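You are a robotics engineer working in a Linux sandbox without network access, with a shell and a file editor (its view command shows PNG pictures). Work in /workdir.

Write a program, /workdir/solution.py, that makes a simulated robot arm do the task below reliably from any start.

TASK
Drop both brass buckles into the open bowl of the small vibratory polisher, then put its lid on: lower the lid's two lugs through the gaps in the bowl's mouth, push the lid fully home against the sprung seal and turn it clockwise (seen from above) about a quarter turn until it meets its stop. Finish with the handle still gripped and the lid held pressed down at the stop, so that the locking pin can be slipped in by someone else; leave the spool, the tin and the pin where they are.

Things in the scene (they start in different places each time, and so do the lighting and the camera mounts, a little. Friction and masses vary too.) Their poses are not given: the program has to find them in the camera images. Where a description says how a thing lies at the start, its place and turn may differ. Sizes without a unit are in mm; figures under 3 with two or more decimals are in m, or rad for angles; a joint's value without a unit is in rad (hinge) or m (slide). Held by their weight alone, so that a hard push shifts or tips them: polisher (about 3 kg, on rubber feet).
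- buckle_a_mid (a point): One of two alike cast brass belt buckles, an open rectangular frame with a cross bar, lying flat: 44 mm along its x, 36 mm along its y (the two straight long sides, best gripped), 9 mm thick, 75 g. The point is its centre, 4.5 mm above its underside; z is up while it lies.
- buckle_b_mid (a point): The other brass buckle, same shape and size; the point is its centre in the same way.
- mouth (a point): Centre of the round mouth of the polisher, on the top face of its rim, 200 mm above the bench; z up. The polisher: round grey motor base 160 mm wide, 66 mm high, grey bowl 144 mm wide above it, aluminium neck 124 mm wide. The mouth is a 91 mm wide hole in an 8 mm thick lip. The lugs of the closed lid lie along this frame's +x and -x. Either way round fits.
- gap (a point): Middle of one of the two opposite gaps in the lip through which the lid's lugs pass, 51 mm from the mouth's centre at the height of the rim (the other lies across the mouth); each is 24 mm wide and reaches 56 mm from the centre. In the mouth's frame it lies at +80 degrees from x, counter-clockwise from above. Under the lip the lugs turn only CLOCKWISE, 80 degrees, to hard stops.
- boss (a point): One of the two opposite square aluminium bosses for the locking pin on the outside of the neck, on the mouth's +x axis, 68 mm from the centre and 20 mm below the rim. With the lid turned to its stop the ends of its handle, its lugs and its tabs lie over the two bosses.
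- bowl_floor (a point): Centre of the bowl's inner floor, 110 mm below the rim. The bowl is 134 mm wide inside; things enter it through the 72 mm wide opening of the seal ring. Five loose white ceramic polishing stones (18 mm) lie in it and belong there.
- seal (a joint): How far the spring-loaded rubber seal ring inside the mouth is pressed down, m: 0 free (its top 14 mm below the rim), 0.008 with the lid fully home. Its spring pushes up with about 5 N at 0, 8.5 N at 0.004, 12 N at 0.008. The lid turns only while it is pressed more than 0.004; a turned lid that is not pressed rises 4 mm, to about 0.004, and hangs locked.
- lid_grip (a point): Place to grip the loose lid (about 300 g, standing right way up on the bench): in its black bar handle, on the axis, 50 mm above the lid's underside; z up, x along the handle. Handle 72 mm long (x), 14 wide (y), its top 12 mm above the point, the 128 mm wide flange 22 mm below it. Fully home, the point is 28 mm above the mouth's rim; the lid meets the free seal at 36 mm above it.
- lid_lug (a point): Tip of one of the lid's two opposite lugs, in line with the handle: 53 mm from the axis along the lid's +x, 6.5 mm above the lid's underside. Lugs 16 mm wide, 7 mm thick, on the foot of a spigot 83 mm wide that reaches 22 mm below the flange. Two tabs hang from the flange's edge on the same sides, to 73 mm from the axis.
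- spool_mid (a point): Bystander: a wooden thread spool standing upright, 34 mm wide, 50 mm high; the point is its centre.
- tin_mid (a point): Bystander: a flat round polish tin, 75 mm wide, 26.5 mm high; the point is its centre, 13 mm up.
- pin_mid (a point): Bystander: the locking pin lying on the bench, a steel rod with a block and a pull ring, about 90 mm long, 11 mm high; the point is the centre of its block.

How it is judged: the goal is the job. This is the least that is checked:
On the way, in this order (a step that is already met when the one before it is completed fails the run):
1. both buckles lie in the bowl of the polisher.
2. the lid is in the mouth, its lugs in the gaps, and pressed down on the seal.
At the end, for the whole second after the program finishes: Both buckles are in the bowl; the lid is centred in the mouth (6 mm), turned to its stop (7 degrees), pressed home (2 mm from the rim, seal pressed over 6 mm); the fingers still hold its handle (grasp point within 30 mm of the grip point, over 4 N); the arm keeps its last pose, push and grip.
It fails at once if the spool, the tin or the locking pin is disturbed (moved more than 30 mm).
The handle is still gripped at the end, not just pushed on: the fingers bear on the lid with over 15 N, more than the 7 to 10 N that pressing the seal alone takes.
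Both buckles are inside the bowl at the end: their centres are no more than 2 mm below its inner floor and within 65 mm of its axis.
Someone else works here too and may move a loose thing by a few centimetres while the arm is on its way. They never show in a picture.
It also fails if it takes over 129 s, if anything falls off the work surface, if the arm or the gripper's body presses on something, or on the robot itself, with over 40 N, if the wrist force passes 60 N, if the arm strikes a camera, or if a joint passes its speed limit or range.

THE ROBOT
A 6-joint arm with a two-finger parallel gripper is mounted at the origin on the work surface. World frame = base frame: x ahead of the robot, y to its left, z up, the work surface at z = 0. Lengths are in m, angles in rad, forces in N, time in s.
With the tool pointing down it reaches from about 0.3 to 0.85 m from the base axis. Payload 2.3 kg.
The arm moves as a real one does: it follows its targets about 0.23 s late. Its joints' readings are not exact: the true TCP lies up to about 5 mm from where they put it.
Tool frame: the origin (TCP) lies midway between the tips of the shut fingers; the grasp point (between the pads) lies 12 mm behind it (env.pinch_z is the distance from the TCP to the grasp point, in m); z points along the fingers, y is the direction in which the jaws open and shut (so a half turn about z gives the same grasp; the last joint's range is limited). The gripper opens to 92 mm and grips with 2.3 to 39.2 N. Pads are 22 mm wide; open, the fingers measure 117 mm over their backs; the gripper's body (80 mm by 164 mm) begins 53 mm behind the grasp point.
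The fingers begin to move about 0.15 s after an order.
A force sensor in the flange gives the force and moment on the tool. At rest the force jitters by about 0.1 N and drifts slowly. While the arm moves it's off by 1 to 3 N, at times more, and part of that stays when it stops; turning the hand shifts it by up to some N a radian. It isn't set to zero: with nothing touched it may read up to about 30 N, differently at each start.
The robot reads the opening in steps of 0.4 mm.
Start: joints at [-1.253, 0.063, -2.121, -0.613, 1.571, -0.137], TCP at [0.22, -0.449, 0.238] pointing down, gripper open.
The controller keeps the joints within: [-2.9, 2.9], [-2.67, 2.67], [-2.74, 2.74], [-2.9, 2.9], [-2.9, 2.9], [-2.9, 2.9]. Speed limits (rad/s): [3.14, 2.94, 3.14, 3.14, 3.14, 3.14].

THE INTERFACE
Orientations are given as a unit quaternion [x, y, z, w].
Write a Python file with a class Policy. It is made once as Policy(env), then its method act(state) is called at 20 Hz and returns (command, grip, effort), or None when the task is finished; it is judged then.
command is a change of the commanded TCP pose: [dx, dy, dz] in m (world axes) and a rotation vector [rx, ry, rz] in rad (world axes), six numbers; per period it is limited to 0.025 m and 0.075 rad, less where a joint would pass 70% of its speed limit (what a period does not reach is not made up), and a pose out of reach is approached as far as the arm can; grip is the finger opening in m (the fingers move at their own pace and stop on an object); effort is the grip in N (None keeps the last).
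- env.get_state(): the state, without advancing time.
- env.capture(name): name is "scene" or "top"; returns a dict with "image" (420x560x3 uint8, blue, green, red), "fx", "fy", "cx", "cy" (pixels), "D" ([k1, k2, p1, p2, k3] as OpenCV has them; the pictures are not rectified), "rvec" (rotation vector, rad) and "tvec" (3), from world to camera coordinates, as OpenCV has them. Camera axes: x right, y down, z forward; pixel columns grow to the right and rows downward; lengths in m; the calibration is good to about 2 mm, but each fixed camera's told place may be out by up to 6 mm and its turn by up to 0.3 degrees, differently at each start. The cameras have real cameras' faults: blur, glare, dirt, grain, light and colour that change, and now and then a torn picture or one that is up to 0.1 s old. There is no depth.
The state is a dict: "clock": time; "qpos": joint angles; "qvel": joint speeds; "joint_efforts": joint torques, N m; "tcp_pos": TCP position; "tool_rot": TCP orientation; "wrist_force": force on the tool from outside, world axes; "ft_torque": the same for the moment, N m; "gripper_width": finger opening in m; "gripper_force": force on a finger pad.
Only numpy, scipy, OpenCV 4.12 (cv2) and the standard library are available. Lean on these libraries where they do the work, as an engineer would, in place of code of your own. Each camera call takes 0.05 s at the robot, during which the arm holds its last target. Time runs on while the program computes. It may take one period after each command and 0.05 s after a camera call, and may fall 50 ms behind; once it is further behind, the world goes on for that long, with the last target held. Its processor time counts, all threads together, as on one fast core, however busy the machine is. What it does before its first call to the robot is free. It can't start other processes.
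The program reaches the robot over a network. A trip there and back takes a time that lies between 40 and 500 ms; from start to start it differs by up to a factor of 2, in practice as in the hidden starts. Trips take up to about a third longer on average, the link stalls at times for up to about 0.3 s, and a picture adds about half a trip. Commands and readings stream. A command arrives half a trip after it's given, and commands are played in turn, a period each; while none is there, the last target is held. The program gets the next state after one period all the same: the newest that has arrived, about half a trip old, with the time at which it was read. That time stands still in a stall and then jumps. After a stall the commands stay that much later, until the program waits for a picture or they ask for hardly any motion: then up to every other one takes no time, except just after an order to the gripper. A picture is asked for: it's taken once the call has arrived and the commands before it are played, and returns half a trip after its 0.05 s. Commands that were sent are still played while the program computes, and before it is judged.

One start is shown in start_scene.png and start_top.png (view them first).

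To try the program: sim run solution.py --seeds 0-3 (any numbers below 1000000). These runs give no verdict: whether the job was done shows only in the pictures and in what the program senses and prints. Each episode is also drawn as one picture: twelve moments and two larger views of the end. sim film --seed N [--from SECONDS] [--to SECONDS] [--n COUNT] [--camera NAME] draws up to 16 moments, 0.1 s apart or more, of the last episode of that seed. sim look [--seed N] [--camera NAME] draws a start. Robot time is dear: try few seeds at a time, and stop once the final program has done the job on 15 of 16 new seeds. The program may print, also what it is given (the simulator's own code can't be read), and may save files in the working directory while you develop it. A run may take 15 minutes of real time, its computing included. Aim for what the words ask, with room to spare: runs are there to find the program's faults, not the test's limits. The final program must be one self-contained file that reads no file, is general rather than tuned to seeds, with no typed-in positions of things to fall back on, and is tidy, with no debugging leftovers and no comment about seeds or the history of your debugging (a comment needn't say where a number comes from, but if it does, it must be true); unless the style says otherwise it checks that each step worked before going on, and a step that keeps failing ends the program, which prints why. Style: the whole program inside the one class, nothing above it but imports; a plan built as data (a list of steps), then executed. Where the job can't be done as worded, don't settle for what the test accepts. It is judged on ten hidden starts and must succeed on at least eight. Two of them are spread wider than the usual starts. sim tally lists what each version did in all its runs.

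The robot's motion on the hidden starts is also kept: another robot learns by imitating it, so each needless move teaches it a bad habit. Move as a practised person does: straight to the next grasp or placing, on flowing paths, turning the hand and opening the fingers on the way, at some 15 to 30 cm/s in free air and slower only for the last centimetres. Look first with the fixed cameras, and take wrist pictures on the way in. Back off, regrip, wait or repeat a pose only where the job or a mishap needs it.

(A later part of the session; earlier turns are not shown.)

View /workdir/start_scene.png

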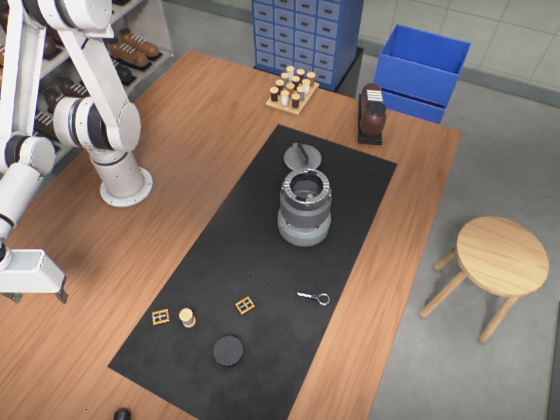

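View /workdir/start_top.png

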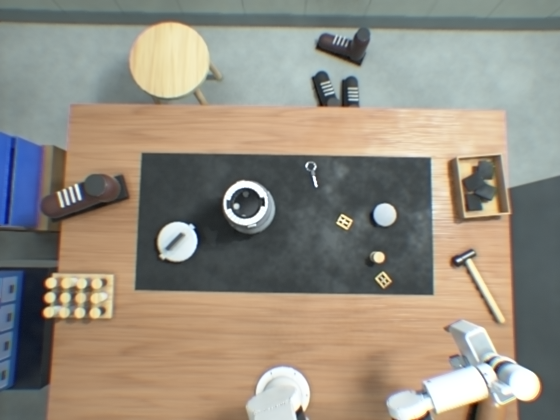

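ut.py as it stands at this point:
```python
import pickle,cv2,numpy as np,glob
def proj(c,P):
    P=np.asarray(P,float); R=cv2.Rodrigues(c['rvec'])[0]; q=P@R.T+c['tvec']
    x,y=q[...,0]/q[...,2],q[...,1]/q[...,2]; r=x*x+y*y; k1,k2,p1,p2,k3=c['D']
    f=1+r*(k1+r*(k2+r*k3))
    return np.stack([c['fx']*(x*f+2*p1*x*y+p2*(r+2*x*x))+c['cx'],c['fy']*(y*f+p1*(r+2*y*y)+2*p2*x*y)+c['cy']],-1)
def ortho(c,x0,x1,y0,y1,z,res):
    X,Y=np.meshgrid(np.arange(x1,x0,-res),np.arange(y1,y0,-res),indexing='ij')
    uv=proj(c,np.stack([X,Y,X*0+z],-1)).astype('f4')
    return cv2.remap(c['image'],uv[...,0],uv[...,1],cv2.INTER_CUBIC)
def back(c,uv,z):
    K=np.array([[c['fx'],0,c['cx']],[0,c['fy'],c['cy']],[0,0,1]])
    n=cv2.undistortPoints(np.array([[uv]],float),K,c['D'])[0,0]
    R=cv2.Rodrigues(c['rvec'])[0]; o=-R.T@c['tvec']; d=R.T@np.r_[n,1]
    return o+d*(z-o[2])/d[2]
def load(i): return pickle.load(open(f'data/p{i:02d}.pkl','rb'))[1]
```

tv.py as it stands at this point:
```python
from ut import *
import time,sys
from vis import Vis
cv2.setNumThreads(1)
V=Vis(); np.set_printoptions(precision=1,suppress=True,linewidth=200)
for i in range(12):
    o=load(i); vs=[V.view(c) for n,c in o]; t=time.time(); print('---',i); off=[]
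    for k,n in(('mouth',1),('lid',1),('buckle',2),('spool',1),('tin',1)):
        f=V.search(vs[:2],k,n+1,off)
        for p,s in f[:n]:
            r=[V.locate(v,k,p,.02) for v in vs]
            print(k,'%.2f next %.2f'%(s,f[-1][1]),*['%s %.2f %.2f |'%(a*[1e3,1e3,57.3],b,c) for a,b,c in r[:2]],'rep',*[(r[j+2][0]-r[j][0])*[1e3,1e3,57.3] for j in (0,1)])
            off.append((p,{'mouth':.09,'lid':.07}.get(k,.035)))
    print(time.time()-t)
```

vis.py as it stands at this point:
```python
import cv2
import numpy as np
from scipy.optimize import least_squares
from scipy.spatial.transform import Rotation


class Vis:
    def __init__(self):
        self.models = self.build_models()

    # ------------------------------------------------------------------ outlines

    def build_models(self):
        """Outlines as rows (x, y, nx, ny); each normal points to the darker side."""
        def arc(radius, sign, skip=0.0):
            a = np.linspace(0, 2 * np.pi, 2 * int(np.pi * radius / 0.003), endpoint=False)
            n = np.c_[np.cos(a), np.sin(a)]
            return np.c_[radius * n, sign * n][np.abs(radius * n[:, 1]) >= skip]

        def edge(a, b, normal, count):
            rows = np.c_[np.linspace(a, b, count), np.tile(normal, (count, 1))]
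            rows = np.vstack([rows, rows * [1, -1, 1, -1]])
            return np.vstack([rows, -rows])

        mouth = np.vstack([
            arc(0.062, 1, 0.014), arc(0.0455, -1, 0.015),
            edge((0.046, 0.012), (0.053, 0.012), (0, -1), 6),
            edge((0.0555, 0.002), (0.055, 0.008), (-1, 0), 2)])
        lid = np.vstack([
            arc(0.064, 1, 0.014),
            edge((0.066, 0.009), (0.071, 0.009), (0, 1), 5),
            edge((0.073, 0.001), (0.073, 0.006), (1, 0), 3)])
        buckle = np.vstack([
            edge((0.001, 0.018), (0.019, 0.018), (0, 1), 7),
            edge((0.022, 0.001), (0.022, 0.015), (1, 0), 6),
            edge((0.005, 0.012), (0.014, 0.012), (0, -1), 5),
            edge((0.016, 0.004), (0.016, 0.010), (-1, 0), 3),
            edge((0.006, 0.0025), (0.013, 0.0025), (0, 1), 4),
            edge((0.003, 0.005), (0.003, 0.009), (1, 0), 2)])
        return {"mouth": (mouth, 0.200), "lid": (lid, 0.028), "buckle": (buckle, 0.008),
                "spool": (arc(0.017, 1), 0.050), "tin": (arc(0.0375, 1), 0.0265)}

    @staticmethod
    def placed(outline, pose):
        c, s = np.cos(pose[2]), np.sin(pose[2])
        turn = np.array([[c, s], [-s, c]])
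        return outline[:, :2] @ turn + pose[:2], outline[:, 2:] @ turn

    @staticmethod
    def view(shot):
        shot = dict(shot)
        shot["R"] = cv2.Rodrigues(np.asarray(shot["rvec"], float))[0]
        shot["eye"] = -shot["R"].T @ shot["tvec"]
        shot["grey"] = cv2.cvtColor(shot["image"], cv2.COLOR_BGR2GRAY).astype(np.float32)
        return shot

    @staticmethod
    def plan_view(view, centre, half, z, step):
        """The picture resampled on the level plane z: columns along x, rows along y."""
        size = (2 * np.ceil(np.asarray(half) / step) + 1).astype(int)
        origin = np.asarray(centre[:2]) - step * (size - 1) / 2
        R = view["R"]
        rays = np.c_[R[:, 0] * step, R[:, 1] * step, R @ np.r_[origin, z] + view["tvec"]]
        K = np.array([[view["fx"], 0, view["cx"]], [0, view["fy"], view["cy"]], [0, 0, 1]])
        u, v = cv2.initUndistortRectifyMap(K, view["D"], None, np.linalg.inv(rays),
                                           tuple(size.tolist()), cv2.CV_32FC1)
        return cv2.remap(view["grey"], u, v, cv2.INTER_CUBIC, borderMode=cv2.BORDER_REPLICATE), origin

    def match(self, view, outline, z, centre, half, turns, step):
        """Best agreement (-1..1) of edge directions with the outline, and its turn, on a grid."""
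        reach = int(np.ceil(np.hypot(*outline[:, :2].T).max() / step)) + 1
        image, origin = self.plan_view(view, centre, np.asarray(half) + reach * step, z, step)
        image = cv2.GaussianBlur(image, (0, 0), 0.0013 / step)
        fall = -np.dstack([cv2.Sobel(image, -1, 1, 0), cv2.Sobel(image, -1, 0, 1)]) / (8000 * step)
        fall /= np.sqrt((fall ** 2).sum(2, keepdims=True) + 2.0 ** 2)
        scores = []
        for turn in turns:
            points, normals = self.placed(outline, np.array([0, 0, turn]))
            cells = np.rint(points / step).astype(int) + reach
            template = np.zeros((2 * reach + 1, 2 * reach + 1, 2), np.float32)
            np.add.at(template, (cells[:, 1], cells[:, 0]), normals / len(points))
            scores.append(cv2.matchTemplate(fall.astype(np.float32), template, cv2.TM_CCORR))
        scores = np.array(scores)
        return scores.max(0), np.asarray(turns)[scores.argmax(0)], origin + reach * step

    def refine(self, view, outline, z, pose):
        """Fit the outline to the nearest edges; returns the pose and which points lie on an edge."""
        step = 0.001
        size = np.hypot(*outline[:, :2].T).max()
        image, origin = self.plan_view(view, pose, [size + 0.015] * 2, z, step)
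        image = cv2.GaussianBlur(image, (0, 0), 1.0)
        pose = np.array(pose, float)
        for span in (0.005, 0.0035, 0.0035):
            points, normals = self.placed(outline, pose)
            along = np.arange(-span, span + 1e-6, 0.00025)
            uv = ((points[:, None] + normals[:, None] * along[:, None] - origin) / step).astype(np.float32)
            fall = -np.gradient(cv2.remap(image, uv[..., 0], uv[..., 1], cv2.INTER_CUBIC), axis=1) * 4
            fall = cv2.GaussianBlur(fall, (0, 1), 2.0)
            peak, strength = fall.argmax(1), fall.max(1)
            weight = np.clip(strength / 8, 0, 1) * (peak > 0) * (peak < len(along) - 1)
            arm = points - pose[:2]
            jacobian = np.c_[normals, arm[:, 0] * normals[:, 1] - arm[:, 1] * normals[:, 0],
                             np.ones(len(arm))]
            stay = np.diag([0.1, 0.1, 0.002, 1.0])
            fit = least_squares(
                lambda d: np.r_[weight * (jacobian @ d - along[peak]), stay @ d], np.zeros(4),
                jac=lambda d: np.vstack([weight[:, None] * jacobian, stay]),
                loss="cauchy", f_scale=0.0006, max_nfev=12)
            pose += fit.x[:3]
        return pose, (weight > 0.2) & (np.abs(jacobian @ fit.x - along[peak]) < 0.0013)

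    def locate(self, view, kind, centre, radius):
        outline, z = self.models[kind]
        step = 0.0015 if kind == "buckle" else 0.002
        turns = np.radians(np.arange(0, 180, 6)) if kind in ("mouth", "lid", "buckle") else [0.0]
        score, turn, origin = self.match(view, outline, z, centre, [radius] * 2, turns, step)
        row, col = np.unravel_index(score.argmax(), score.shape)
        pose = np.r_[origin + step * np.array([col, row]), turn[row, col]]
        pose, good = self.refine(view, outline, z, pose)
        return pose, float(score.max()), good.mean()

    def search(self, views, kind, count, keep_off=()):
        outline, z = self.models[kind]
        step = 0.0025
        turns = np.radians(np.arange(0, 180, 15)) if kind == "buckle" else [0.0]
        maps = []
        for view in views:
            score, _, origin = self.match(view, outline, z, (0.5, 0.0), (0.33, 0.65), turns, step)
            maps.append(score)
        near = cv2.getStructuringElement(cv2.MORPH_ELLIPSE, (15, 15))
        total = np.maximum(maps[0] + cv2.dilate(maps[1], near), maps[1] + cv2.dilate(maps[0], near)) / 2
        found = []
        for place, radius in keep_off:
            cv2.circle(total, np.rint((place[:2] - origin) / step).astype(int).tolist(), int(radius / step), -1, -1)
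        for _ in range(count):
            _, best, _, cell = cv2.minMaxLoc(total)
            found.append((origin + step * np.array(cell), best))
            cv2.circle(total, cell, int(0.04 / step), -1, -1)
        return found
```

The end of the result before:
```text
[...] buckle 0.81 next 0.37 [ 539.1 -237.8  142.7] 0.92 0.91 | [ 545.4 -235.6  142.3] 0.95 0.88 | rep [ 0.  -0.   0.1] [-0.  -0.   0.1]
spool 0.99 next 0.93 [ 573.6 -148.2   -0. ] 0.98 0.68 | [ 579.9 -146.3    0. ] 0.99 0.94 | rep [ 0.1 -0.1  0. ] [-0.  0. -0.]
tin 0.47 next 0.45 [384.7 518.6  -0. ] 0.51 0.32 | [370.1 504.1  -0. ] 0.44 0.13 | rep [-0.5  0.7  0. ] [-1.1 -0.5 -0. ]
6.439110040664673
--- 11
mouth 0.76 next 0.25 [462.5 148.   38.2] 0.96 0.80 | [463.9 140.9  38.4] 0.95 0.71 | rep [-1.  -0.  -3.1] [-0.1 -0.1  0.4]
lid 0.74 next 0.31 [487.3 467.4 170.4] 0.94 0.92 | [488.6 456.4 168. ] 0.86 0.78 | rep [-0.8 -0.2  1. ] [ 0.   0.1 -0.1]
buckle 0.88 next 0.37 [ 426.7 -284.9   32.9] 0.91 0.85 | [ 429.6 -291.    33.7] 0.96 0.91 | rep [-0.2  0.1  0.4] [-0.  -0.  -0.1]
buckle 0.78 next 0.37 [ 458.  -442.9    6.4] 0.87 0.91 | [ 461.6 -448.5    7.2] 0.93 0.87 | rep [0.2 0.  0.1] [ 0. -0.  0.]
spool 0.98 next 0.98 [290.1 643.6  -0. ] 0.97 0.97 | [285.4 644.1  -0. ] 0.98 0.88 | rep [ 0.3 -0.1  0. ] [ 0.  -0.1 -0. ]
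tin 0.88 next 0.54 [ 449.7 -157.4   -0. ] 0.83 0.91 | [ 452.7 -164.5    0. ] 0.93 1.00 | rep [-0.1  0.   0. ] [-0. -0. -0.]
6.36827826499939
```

```bash
cd /workdir; cat > pf.py <<'E'
from ut import *
import cProfile,pstats
from vis import Vis
cv2.setNumThreads(1)
V=Vis(); vs=[V.view(c) for n,c in load(0)]
def f():
    for k in('mouth','lid','buckle'):
        p=V.search(vs[:2],k,1)[0][0]
        [V.locate(v,k,p,.02) for v in vs[:2]]
cProfile.run('f()','/tmp/pr'); pstats.Stats('/tmp/pr').sort_stats('tottime').print_stats(6)
acc={}
for i in range(12):
    vs=[V.view(c) for n,c in load(i)]
    for k in('mouth','lid'):
        p=V.search(vs[:2],k,1)[0][0]
        for j in (0,1):
            q=V.locate(vs[j],k,p,.02)[0]
            im,o=V.plan_view(vs[j],q,[.08,.08],V.models[k][1],.0004)
            im=cv2.warpAffine(im,cv2.getRotationMatrix2D((200,200),np.degrees(q[2]),1),(401,401))
            im=(im-np.percentile(im,10))/(np.percentile(im,95)-np.percentile(im,10))
            acc.setdefault((k,j),[]).append(im)
out=[]
for (k,j),a in acc.items():
    im=cv2.cvtColor(np.clip(np.mean(a,0)*220+15,0,255).astype('u1'),cv2.COLOR_GRAY2BGR)[:401,:401]
    im=cv2.resize(im,None,fx=2,fy=2)
    for r in V.models[k][0]: cv2.circle(im,(int(401+r[0]/.0002),int(401+r[1]/.0002)),2,(0,0,255),-1)
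    out.append(im)
cv2.imwrite('pics/m.png',np.vstack([np.hstack(out[:2]),np.hstack(out[2:])]))
E
OMP_NUM_THREADS=1 python3 pf.py
```

View /workdir/pics/m.png

```text
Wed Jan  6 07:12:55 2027    /tmp/pr

         42203 function calls (42155 primitive calls) in 4.088 seconds

   Ordered by: internal time
   List reduced from 212 to 6 due to restriction <6>

   ncalls  tottime  percall  cumtime  percall filename:lineno(function)
      208    3.738    0.018    3.738    0.018 {matchTemplate}
       36    0.083    0.002    0.083    0.002 {method 'argmax' of 'numpy.ndarray' objects}
     2043    0.037    0.000    0.037    0.000 {built-in method numpy.array}
     1176    0.028    0.000    0.028    0.000 {method 'reduce' of 'numpy.ufunc' objects}
       12    0.025    0.002    3.975    0.331 /workdir/vis.py:69(match)
       36    0.024    0.001    0.024    0.001 {remap}
```

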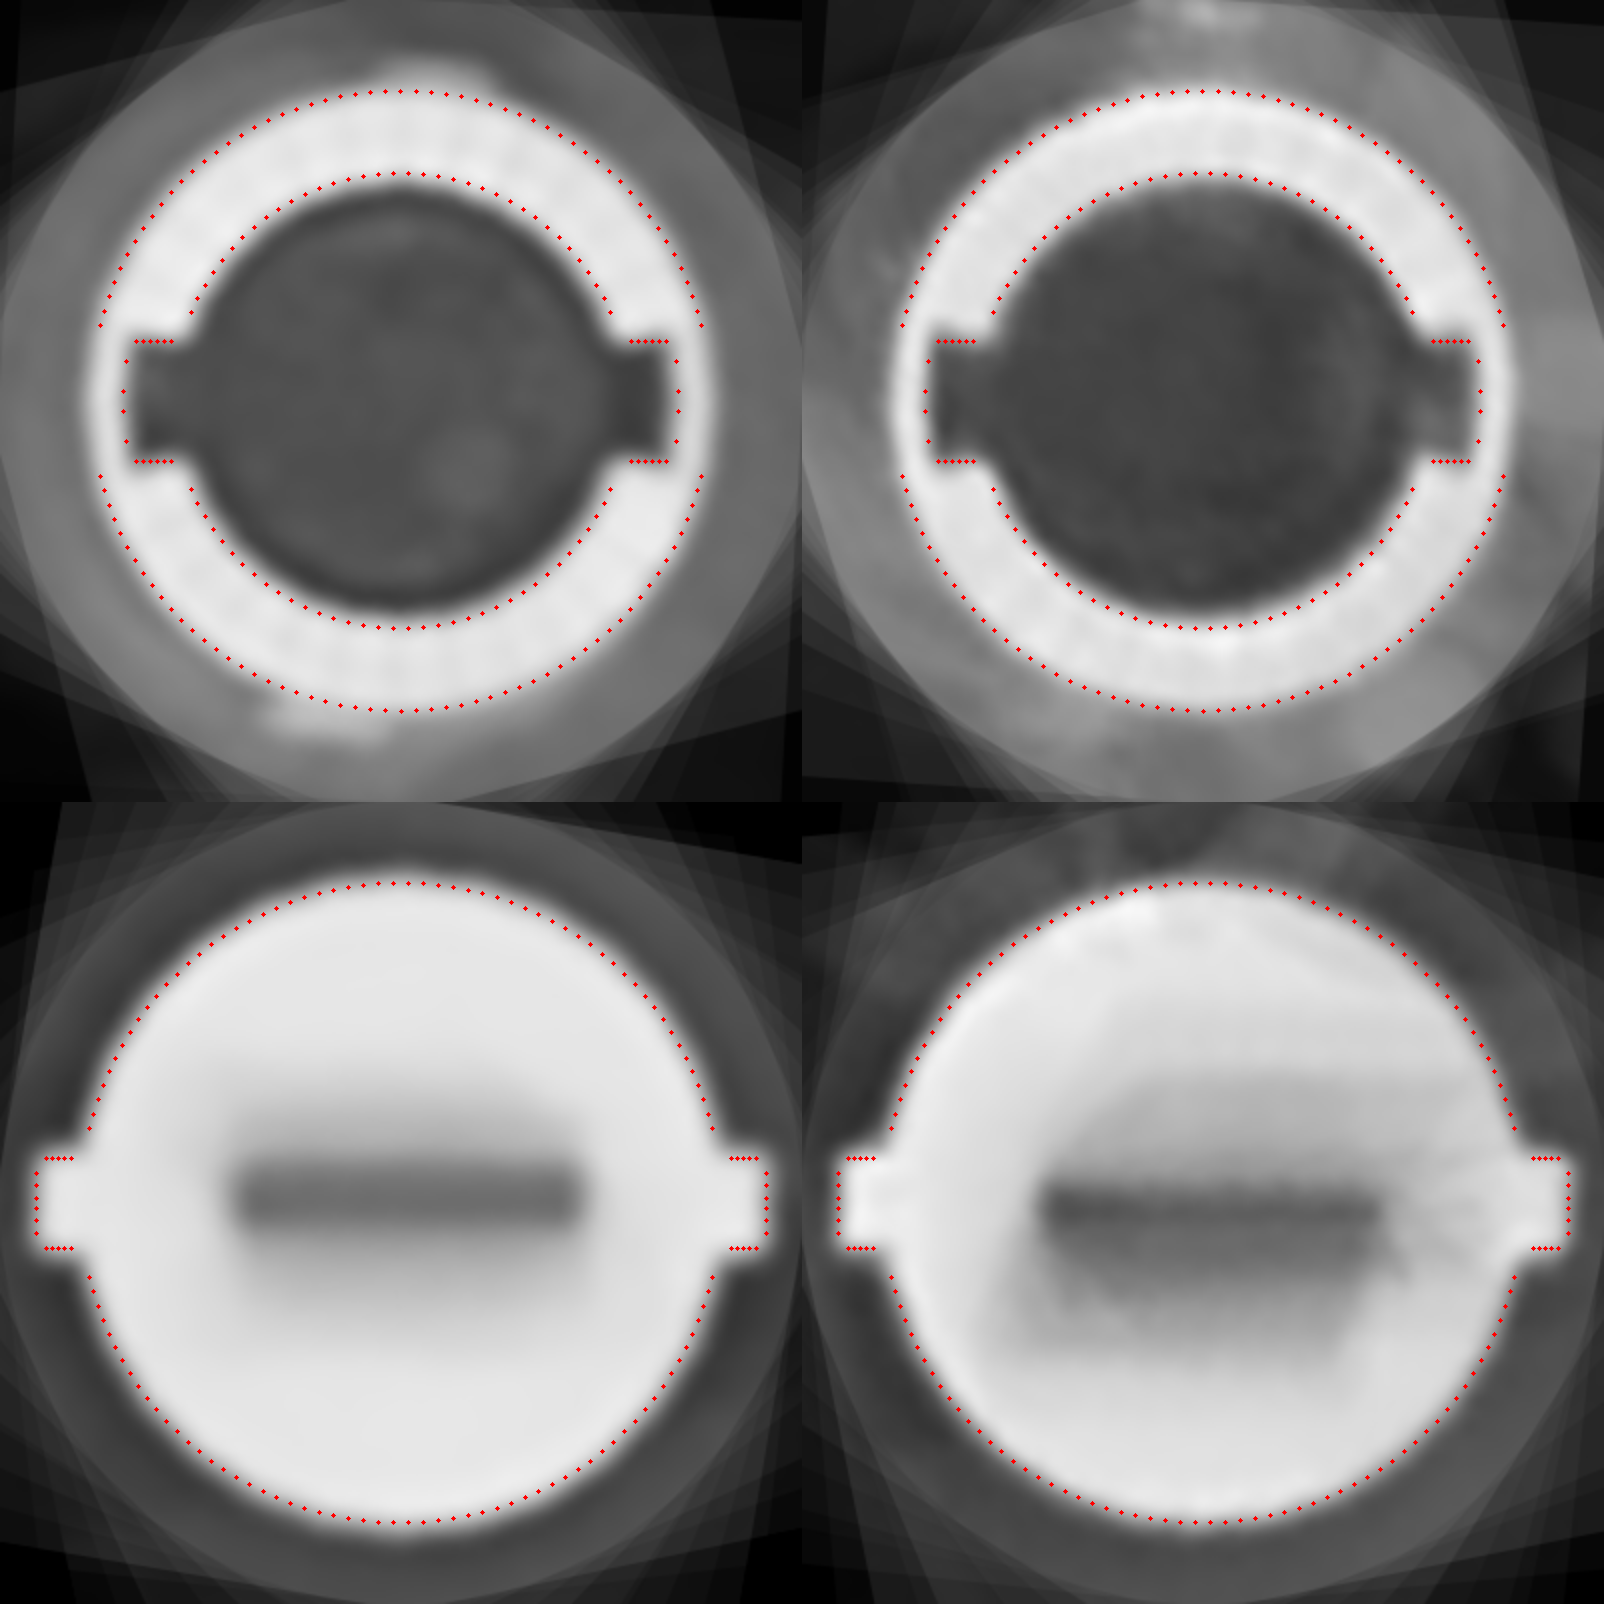

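```bash
cd /workdir; python3 - <<'E'
s=open('vis.py').read()
a=s.index('        scores = []\n'); b=s.index('        return scores.max(0)')
s=s[:a]+'''        templates = np.zeros((len(turns), 2 * reach + 1, 2 * reach + 1), np.complex64)
        for template, turn in zip(templates, turns):
            points, normals = self.placed(outline, np.array([0, 0, turn]))
            cells = np.rint(points / step).astype(int) + reach
            np.add.at(template, (cells[:, 1], cells[:, 0]), normals @ [1, 1j] / len(points))
        shape = [fft.next_fast_len(n) for n in fall.shape]
        scores = fft.ifft2(fft.fft2(fall, shape) * fft.fft2(templates, shape).conj()).real
        scores = scores[:, :fall.shape[0] - 2 * reach, :fall.shape[1] - 2 * reach]
'''+s[b:]
s=s.replace('''-np.dstack([cv2.Sobel(image, -1, 1, 0), cv2.Sobel(image, -1, 0, 1)]) / (8000 * step)
        fall /= np.sqrt((fall ** 2).sum(2, keepdims=True) + 2.0 ** 2)''','''-(cv2.Sobel(image, -1, 1, 0) + 1j * cv2.Sobel(image, -1, 0, 1)) / (8000 * step)
        fall = (fall / np.hypot(np.abs(fall), 2.0)).astype(np.complex64)''')
s=s.replace('import numpy as np\n','import numpy as np\nfrom scipy import fft\n')
s=s.replace('''arc(0.062, 1, 0.014), arc(0.0455, -1, 0.015),
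            edge((0.046, 0.012), (0.053, 0.012), (0, -1), 6),''','''arc(0.0617, 1, 0.014), arc(0.045, -1, 0.016),
            edge((0.046, 0.0132), (0.052, 0.0135), (0, -1), 6),''').replace('(0.066, 0.009), (0.071, 0.009)','(0.067, 0.0095), (0.071, 0.009)')
s=s.replace('loss="cauchy", f_scale=0.0006','loss="cauchy", f_scale=0.001')
open('vis.py','w').write(s)
E
OMP_NUM_THREADS=1 python3 tv.py | grep -v -e spool -e tin -e buck;  OMP_NUM_THREADS=1 python3 pf.py
```

```text
--- 0
mouth 0.77 next 0.24 [521.7 333.7 121.1] 0.98 0.89 | [529.1 326.  120.5] 0.95 0.76 | rep [ 0.  0. -0.] [ 0.  -0.1  0.1]
lid 0.73 next 0.31 [473.2  98.6 127.2] 0.98 0.92 | [480.9  89.5 127.1] 0.98 0.93 | rep [ 0. -0.  0.] [-0.1  0.   0. ]
1.7248141765594482
--- 1
mouth 0.71 next 0.26 [507.7 122.5  35.1] 0.98 0.91 | [504.1 125.3  34.4] 0.86 0.64 | rep [ 0. -0.  0.] [-0.1  0.1  0.3]
lid 0.63 next 0.33 [405.  376.1  24.8] 0.97 0.98 | [401.9 379.5  24.5] 0.78 0.60 | rep [-0.  -0.  -0.1] [-0.  -0.1  0.4]
1.0093016624450684
--- 2
mouth 0.68 next 0.33 [436.  382.6  87.4] 0.96 0.93 | [435.9 381.   88.2] 0.83 0.63 | rep [-0.2  0.1  0.2] [0.  0.1 0. ]
lid 0.74 next 0.34 [539.6 -29.8 109. ] 0.98 0.86 | [541.1 -28.8 109.1] 0.97 0.99 | rep [0.  0.3 0.1] [ 0. -0. -0.]
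0.611539363861084
--- 3
mouth 0.79 next 0.32 [658.   74.6  42.7] 0.98 0.91 | [650.3  77.2  42.9] 0.99 0.99 | rep [ 0.  -0.1 -0. ] [ 0. -0. -0.]
lid 0.75 next 0.36 [431.6 283.5 156.9] 0.97 0.79 | [423.8 284.7 156.8] 0.96 0.90 | rep [-0.2 -0.1  0. ] [-0.  -0.  -0.1]
0.5805811882019043
--- 4
mouth 0.74 next 0.34 [383.  450.3  60.4] 0.93 0.80 | [379.6 445.4  62.1] 0.94 0.57 | rep [ 0.1  0.3 -0.2] [-0.1 -0.1 -0.2]
lid 0.75 next 0.33 [560.1 -32.8  57.3] 0.96 0.93 | [560.5 -36.2  57.9] 0.96 0.90 | rep [-0.1 -0.   0.1] [-0.1  0.1 -0.2]
0.571418285369873
--- 5
mouth 0.81 next 0.32 [540.1  61.9  41.1] 0.99 0.89 | [537.   63.2  41.8] 0.97 0.97 | rep [ 0.   0.  -0.2] [ 0.  -0.  -0.1]
lid 0.73 next 0.32 [560.8 369.8 148.7] 0.97 0.91 | [557.2 371.  148.5] 0.94 0.87 | rep [-0.  -0.1  0.3] [-0.   0.1 -0. ]
0.5455043315887451
--- 6
mouth 0.79 next 0.29 [571.9 141.8  68.4] 0.98 0.89 | [569.9 143.6  68.9] 0.97 0.95 | rep [0.1 0.1 0.2] [-0. -0.  0.]
lid 0.62 next 0.35 [407.4 425.6  11.5] 0.97 0.79 | [406.1 428.6  12. ] 0.71 0.60 | rep [0.5 1.1 1. ] [ 0.1 -0.5 -0.9]
0.577080249786377
--- 7
mouth 0.76 next 0.34 [535.8 372.2  54.6] 0.97 0.93 | [537.1 377.3  55.1] 0.89 0.76 | rep [ 0. -0.  0.] [-0.  0.  0.]
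lid 0.72 next 0.33 [661.8 125.1  84.1] 0.97 0.90 | [660.8 127.1  84.4] 0.98 0.96 | rep [-0. -0. -0.] [-0.1  0.   0. ]
0.5698909759521484
--- 8
mouth 0.71 next 0.27 [535.1   7.5 105.9] 0.97 0.85 | [544.2   4.7 107.1] 0.92 0.78 | rep [ 0.  -0.  -0.1] [ 0. -0. -0.]
lid 0.82 next 0.33 [493.8 231.    6.8] 0.97 0.97 | [504.7 224.8   5.9] 0.89 0.81 | rep [-0.1  0.1  0.2] [ 0.  -0.  -0.1]
0.5846884250640869
--- 9
mouth 0.79 next 0.37 [555.9 328.9 105.9] 0.93 0.78 | [546.3 330.  105.7] 0.94 0.70 | rep [ 0.   0.  -0.1] [ 0. -0. -0.]
lid 0.69 next 0.34 [556.   94.5  46.2] 0.96 0.82 | [547.3  94.5  48.2] 0.95 0.85 | rep [-0.  -0.2  0.1] [-0. -0. -0.]
0.5666131973266602
--- 10
mouth 0.74 next 0.27 [592.5 129.7  47.2] 0.97 0.89 | [597.9 133.6  48.1] 0.93 0.90 | rep [-0.1  0.1 -0.3] [-0.  -0.  -0.1]
lid 0.68 next 0.31 [430.3 253.   74.3] 0.95 0.83 | [437.6 255.4  74.8] 0.76 0.69 | rep [-0.1  0.   0.1] [ 0.  -0.  -0.1]
0.588676929473877
--- 11
mouth 0.76 next 0.26 [462.2 148.2  36.7] 0.97 0.93 | [464.  140.8  37.6] 0.96 0.85 | rep [-0.3 -0.  -0. ] [-0.   0.   0.1]
lid 0.74 next 0.30 [487.3 467.4 170.6] 0.94 0.93 | [488.5 456.5 168.4] 0.86 0.78 | rep [-0.8 -0.2  0.8] [ 0.1 -0.1 -0. ]
0.5930881500244141
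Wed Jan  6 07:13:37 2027    /tmp/pr

         36558 function calls (36494 primitive calls) in 0.366 seconds

   Ordered by: internal time
   List reduced from 233 to 6 due to restriction <6>

   ncalls  tottime  percall  cumtime  percall filename:lineno(function)
       36    0.128    0.004    0.128    0.004 {built-in method scipy.fft._pocketfft.pypocketfft.c2c}
       12    0.047    0.004    0.268    0.022 /workdir/vis.py:70(match)
       36    0.023    0.001    0.023    0.001 {remap}
       36    0.018    0.001    0.018    0.001 {method 'argmax' of 'numpy.ndarray' objects}
       12    0.014    0.001    0.014    0.001 {method 'conj' of 'numpy.ndarray' objects}
        6    0.012    0.002    0.012    0.002 {dilate}
```

```bash
cd /workdir; cat > exp_tail.py <<'E'

import pickle
class Policy(Vis):
    def __init__(s, env):
        super().__init__(); s.env=env; s.run=s.main(); s.log=[]; s.pics=[]; s.grip=.092; s.eff=20; s.tag=''; s.pose=None
    def rot(s,p): return Rotation.from_euler('ZX',[p[3],np.pi])
    def act(s,st):
        s.st=st
        if s.pose is None:
            m=Rotation.from_quat(st['tool_rot']).as_matrix(); s.pose=np.r_[st['tcp_pos'],np.arctan2(m[1,0],m[0,0])]
        p=next(s.run,None)
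        s.log.append((s.tag,s.pose.copy(),st))
        if p is None:
            pickle.dump((s.log,s.pics,s.info),open('data/e_%d.pkl'%(abs(s.info['mouth'][0][0])*1e4),'wb')); return None
        c=np.r_[p[:3]-s.pose[:3],0,0,p[3]-s.pose[3]]; s.pose=np.array(p)
        return c,s.grip,s.eff
    def go(s,g,v=.2):
        a=s.pose.copy(); g=np.array(g,float); n=int(max(np.linalg.norm(g[:3]-a[:3])/v,abs(g[3]-a[3])/.9)*20)+4
        for i in range(1,n+1): yield a+(g-a)*(1-np.cos(np.pi*i/n))/2
    def wait(s,t):
        for _ in range(int(t*20)): yield s.pose
    def shoot(s,name):
        c=[s.env.capture(n) for n in('top','scene')]; s.pics.append((name,s.pose.copy(),s.env.get_state(),c)); return [s.view(x) for x in c]
    def near(s,y): return s.pose[3]+(y-s.pose[3]+np.pi/2)%np.pi-np.pi/2
    def fz(s): return s.st['wrist_force'][2]
    def main(s):
        vs=s.shoot('start'); s.info={}
        for k in('mouth','lid','buckle'):
            p=s.search(vs,k,1)[0][0]; s.info[k]=[s.locate(v,k,p,.02)[0] for v in vs]
        print(s.info)
        m,l,b=[np.r_[np.mean(s.info[k],0)[:2],s.info[k][0][2]] for k in('mouth','lid','buckle')]
        y=s.near(b[2]); s.grip=.06; s.tag='go'
        yield from s.go([b[0],b[1],.12,y]); vs=s.shoot('b12'); print([s.locate(v,'buckle',b,.05) for v in vs])
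        yield from s.go([b[0],b[1],.012,y],.1); yield from s.wait(.8); s.shoot('b1'); f0=s.fz(); s.tag='touch'
        while s.fz()-f0<8 and s.pose[2]>-.012: yield s.pose-[0,0,.00025,0]
        yield from s.wait(.8); s.tag='up'
        while s.fz()-f0>3: yield s.pose+[0,0,.00025,0]
        yield from s.go(s.pose+[0,0,.001,0]); s.tag='close'; s.grip=0.0; yield from s.wait(1.2); s.tag='carry'
        yield from s.go([b[0],b[1],.24,y]); yield from s.go([m[0],m[1],.24,y]); yield from s.go([m[0],m[1],.197,y]); yield from s.wait(.4); s.shoot('drop')
        s.grip=.05; s.tag='open'; yield from s.wait(.8); s.tag='tolid'; yield from s.go([m[0],m[1],.24,y]); y=s.near(l[2])
        yield from s.go([l[0],l[1],.24,y]); vs=s.shoot('l24'); yield from s.go([l[0],l[1],.12,y]); vs=s.shoot('l12'); yield from s.go([l[0],l[1],.0385,y],.08); yield from s.wait(.4)
        s.grip=0.; s.eff=39; s.tag='closelid'; yield from s.wait(1.2); s.shoot('lgrip'); s.tag='carrylid'
        yield from s.go([l[0],l[1],.27,y]); y=s.near(m[2]); d=(l-m)[:2]; d/=np.linalg.norm(d)
        yield from s.go([*(m[:2]+d*.13),.27,y]); yield from s.wait(.5); s.shoot('side')
        yield from s.go([*m[:2],.29,y]); yield from s.wait(.5); s.shoot('hi')
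        yield from s.go([*m[:2],.253,y]); yield from s.wait(.7); s.shoot('lo'); f0=s.fz(); s.tag='insert'
        while s.fz()-f0<16 and s.pose[2]>.2: yield s.pose-[0,0,.0004,0]
        yield from s.wait(.8); s.shoot('in')
        if s.pose[2]<.222:
            s.tag='turn'; t0=s.st['ft_torque'][2]; y0=s.pose[3]
            while y0-s.pose[3]<np.radians(90): yield s.pose-[0,0,0,.02 if y0-s.pose[3]<1.2 else .005]
            yield from s.wait(.8); s.shoot('end')
E
cat vis.py exp_tail.py > exp.py; sim run exp.py --seeds 0-1; ls data pics
```

```text
seed 0: ran (53.77 s, 0.31 s of it while the program computed)
  peaks (forces smoothed over 0.04 s; joint_speed as a share of its limit): {'wrist_N': 57.69, 'joint_speed': 0.27}
  printed:
    {'mouth': [array([0.50771842, 0.12248599, 0.61341057]), array([0.50408821, 0.12532507, 0.60090416])], 'lid': [array([0.40495517, 0.37614085, 0.43234869]), array([0.40187101, 0.37948122, 0.42833221])], 'buckle': [array([ 0.5337003 , -0.41676182,  2.6101925 ]), array([ 0.53303986, -0.41463545,  2.62184164])]}
    [(array([ 0.53431888, -0.41702151,  2.61726135]), 0.6436895728111267, np.float64(0.75)), (array([ 0.5331339 , -0.41458558,  2.61873482]), 0.9795128107070923, np.float64(0.9722222222222222))]
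seed 1: stopped at 11.18 s: the force at the wrist passed 60 N (11.18 s, 0.38 s of it while the program computed)
  peaks (forces smoothed over 0.04 s; joint_speed as a share of its limit): {'wrist_N': 60.13, 'joint_speed': 0.22}
  printed:
    {'mouth': [array([0.52169959, 0.33369954, 2.11333385]), array([0.52909526, 0.32600338, 2.1037241 ])], 'lid': [array([0.47324041, 0.09860837, 2.22058252]), array([0.48089406, 0.08952954, 2.21806132])], 'buckle': [array([ 0.4886279 , -0.10311509,  1.87103613]), array([ 0.49581993, -0.1106972 ,  1.86598678])]}
    [(array([ 0.47966712, -0.08647781,  0.24926254]), 0.3444971442222595, np.float64(0.37037037037037035)), (array([ 0.4958065 , -0.11055248,  1.86602427]), 0.9467201232910156, np.float64(0.9074074074074074))]
seed 0 drawn, picture: /workdir/pics/film_14_0.png
seed 1 drawn, picture: /workdir/pics/film_14_1.png
2 run
data:
e_5077.pkl
p00.pkl
p01.pkl
p02.pkl
p03.pkl
p04.pkl
p05.pkl
p06.pkl
p07.pkl
p08.pkl
p09.pkl
p10.pkl
p11.pkl

pics:
buc.png
film_14_0.png
film_14_1.png
lid.png
look_1.png
look_2.png
m.png
m_scene.png
m_top.png
pol.png
```

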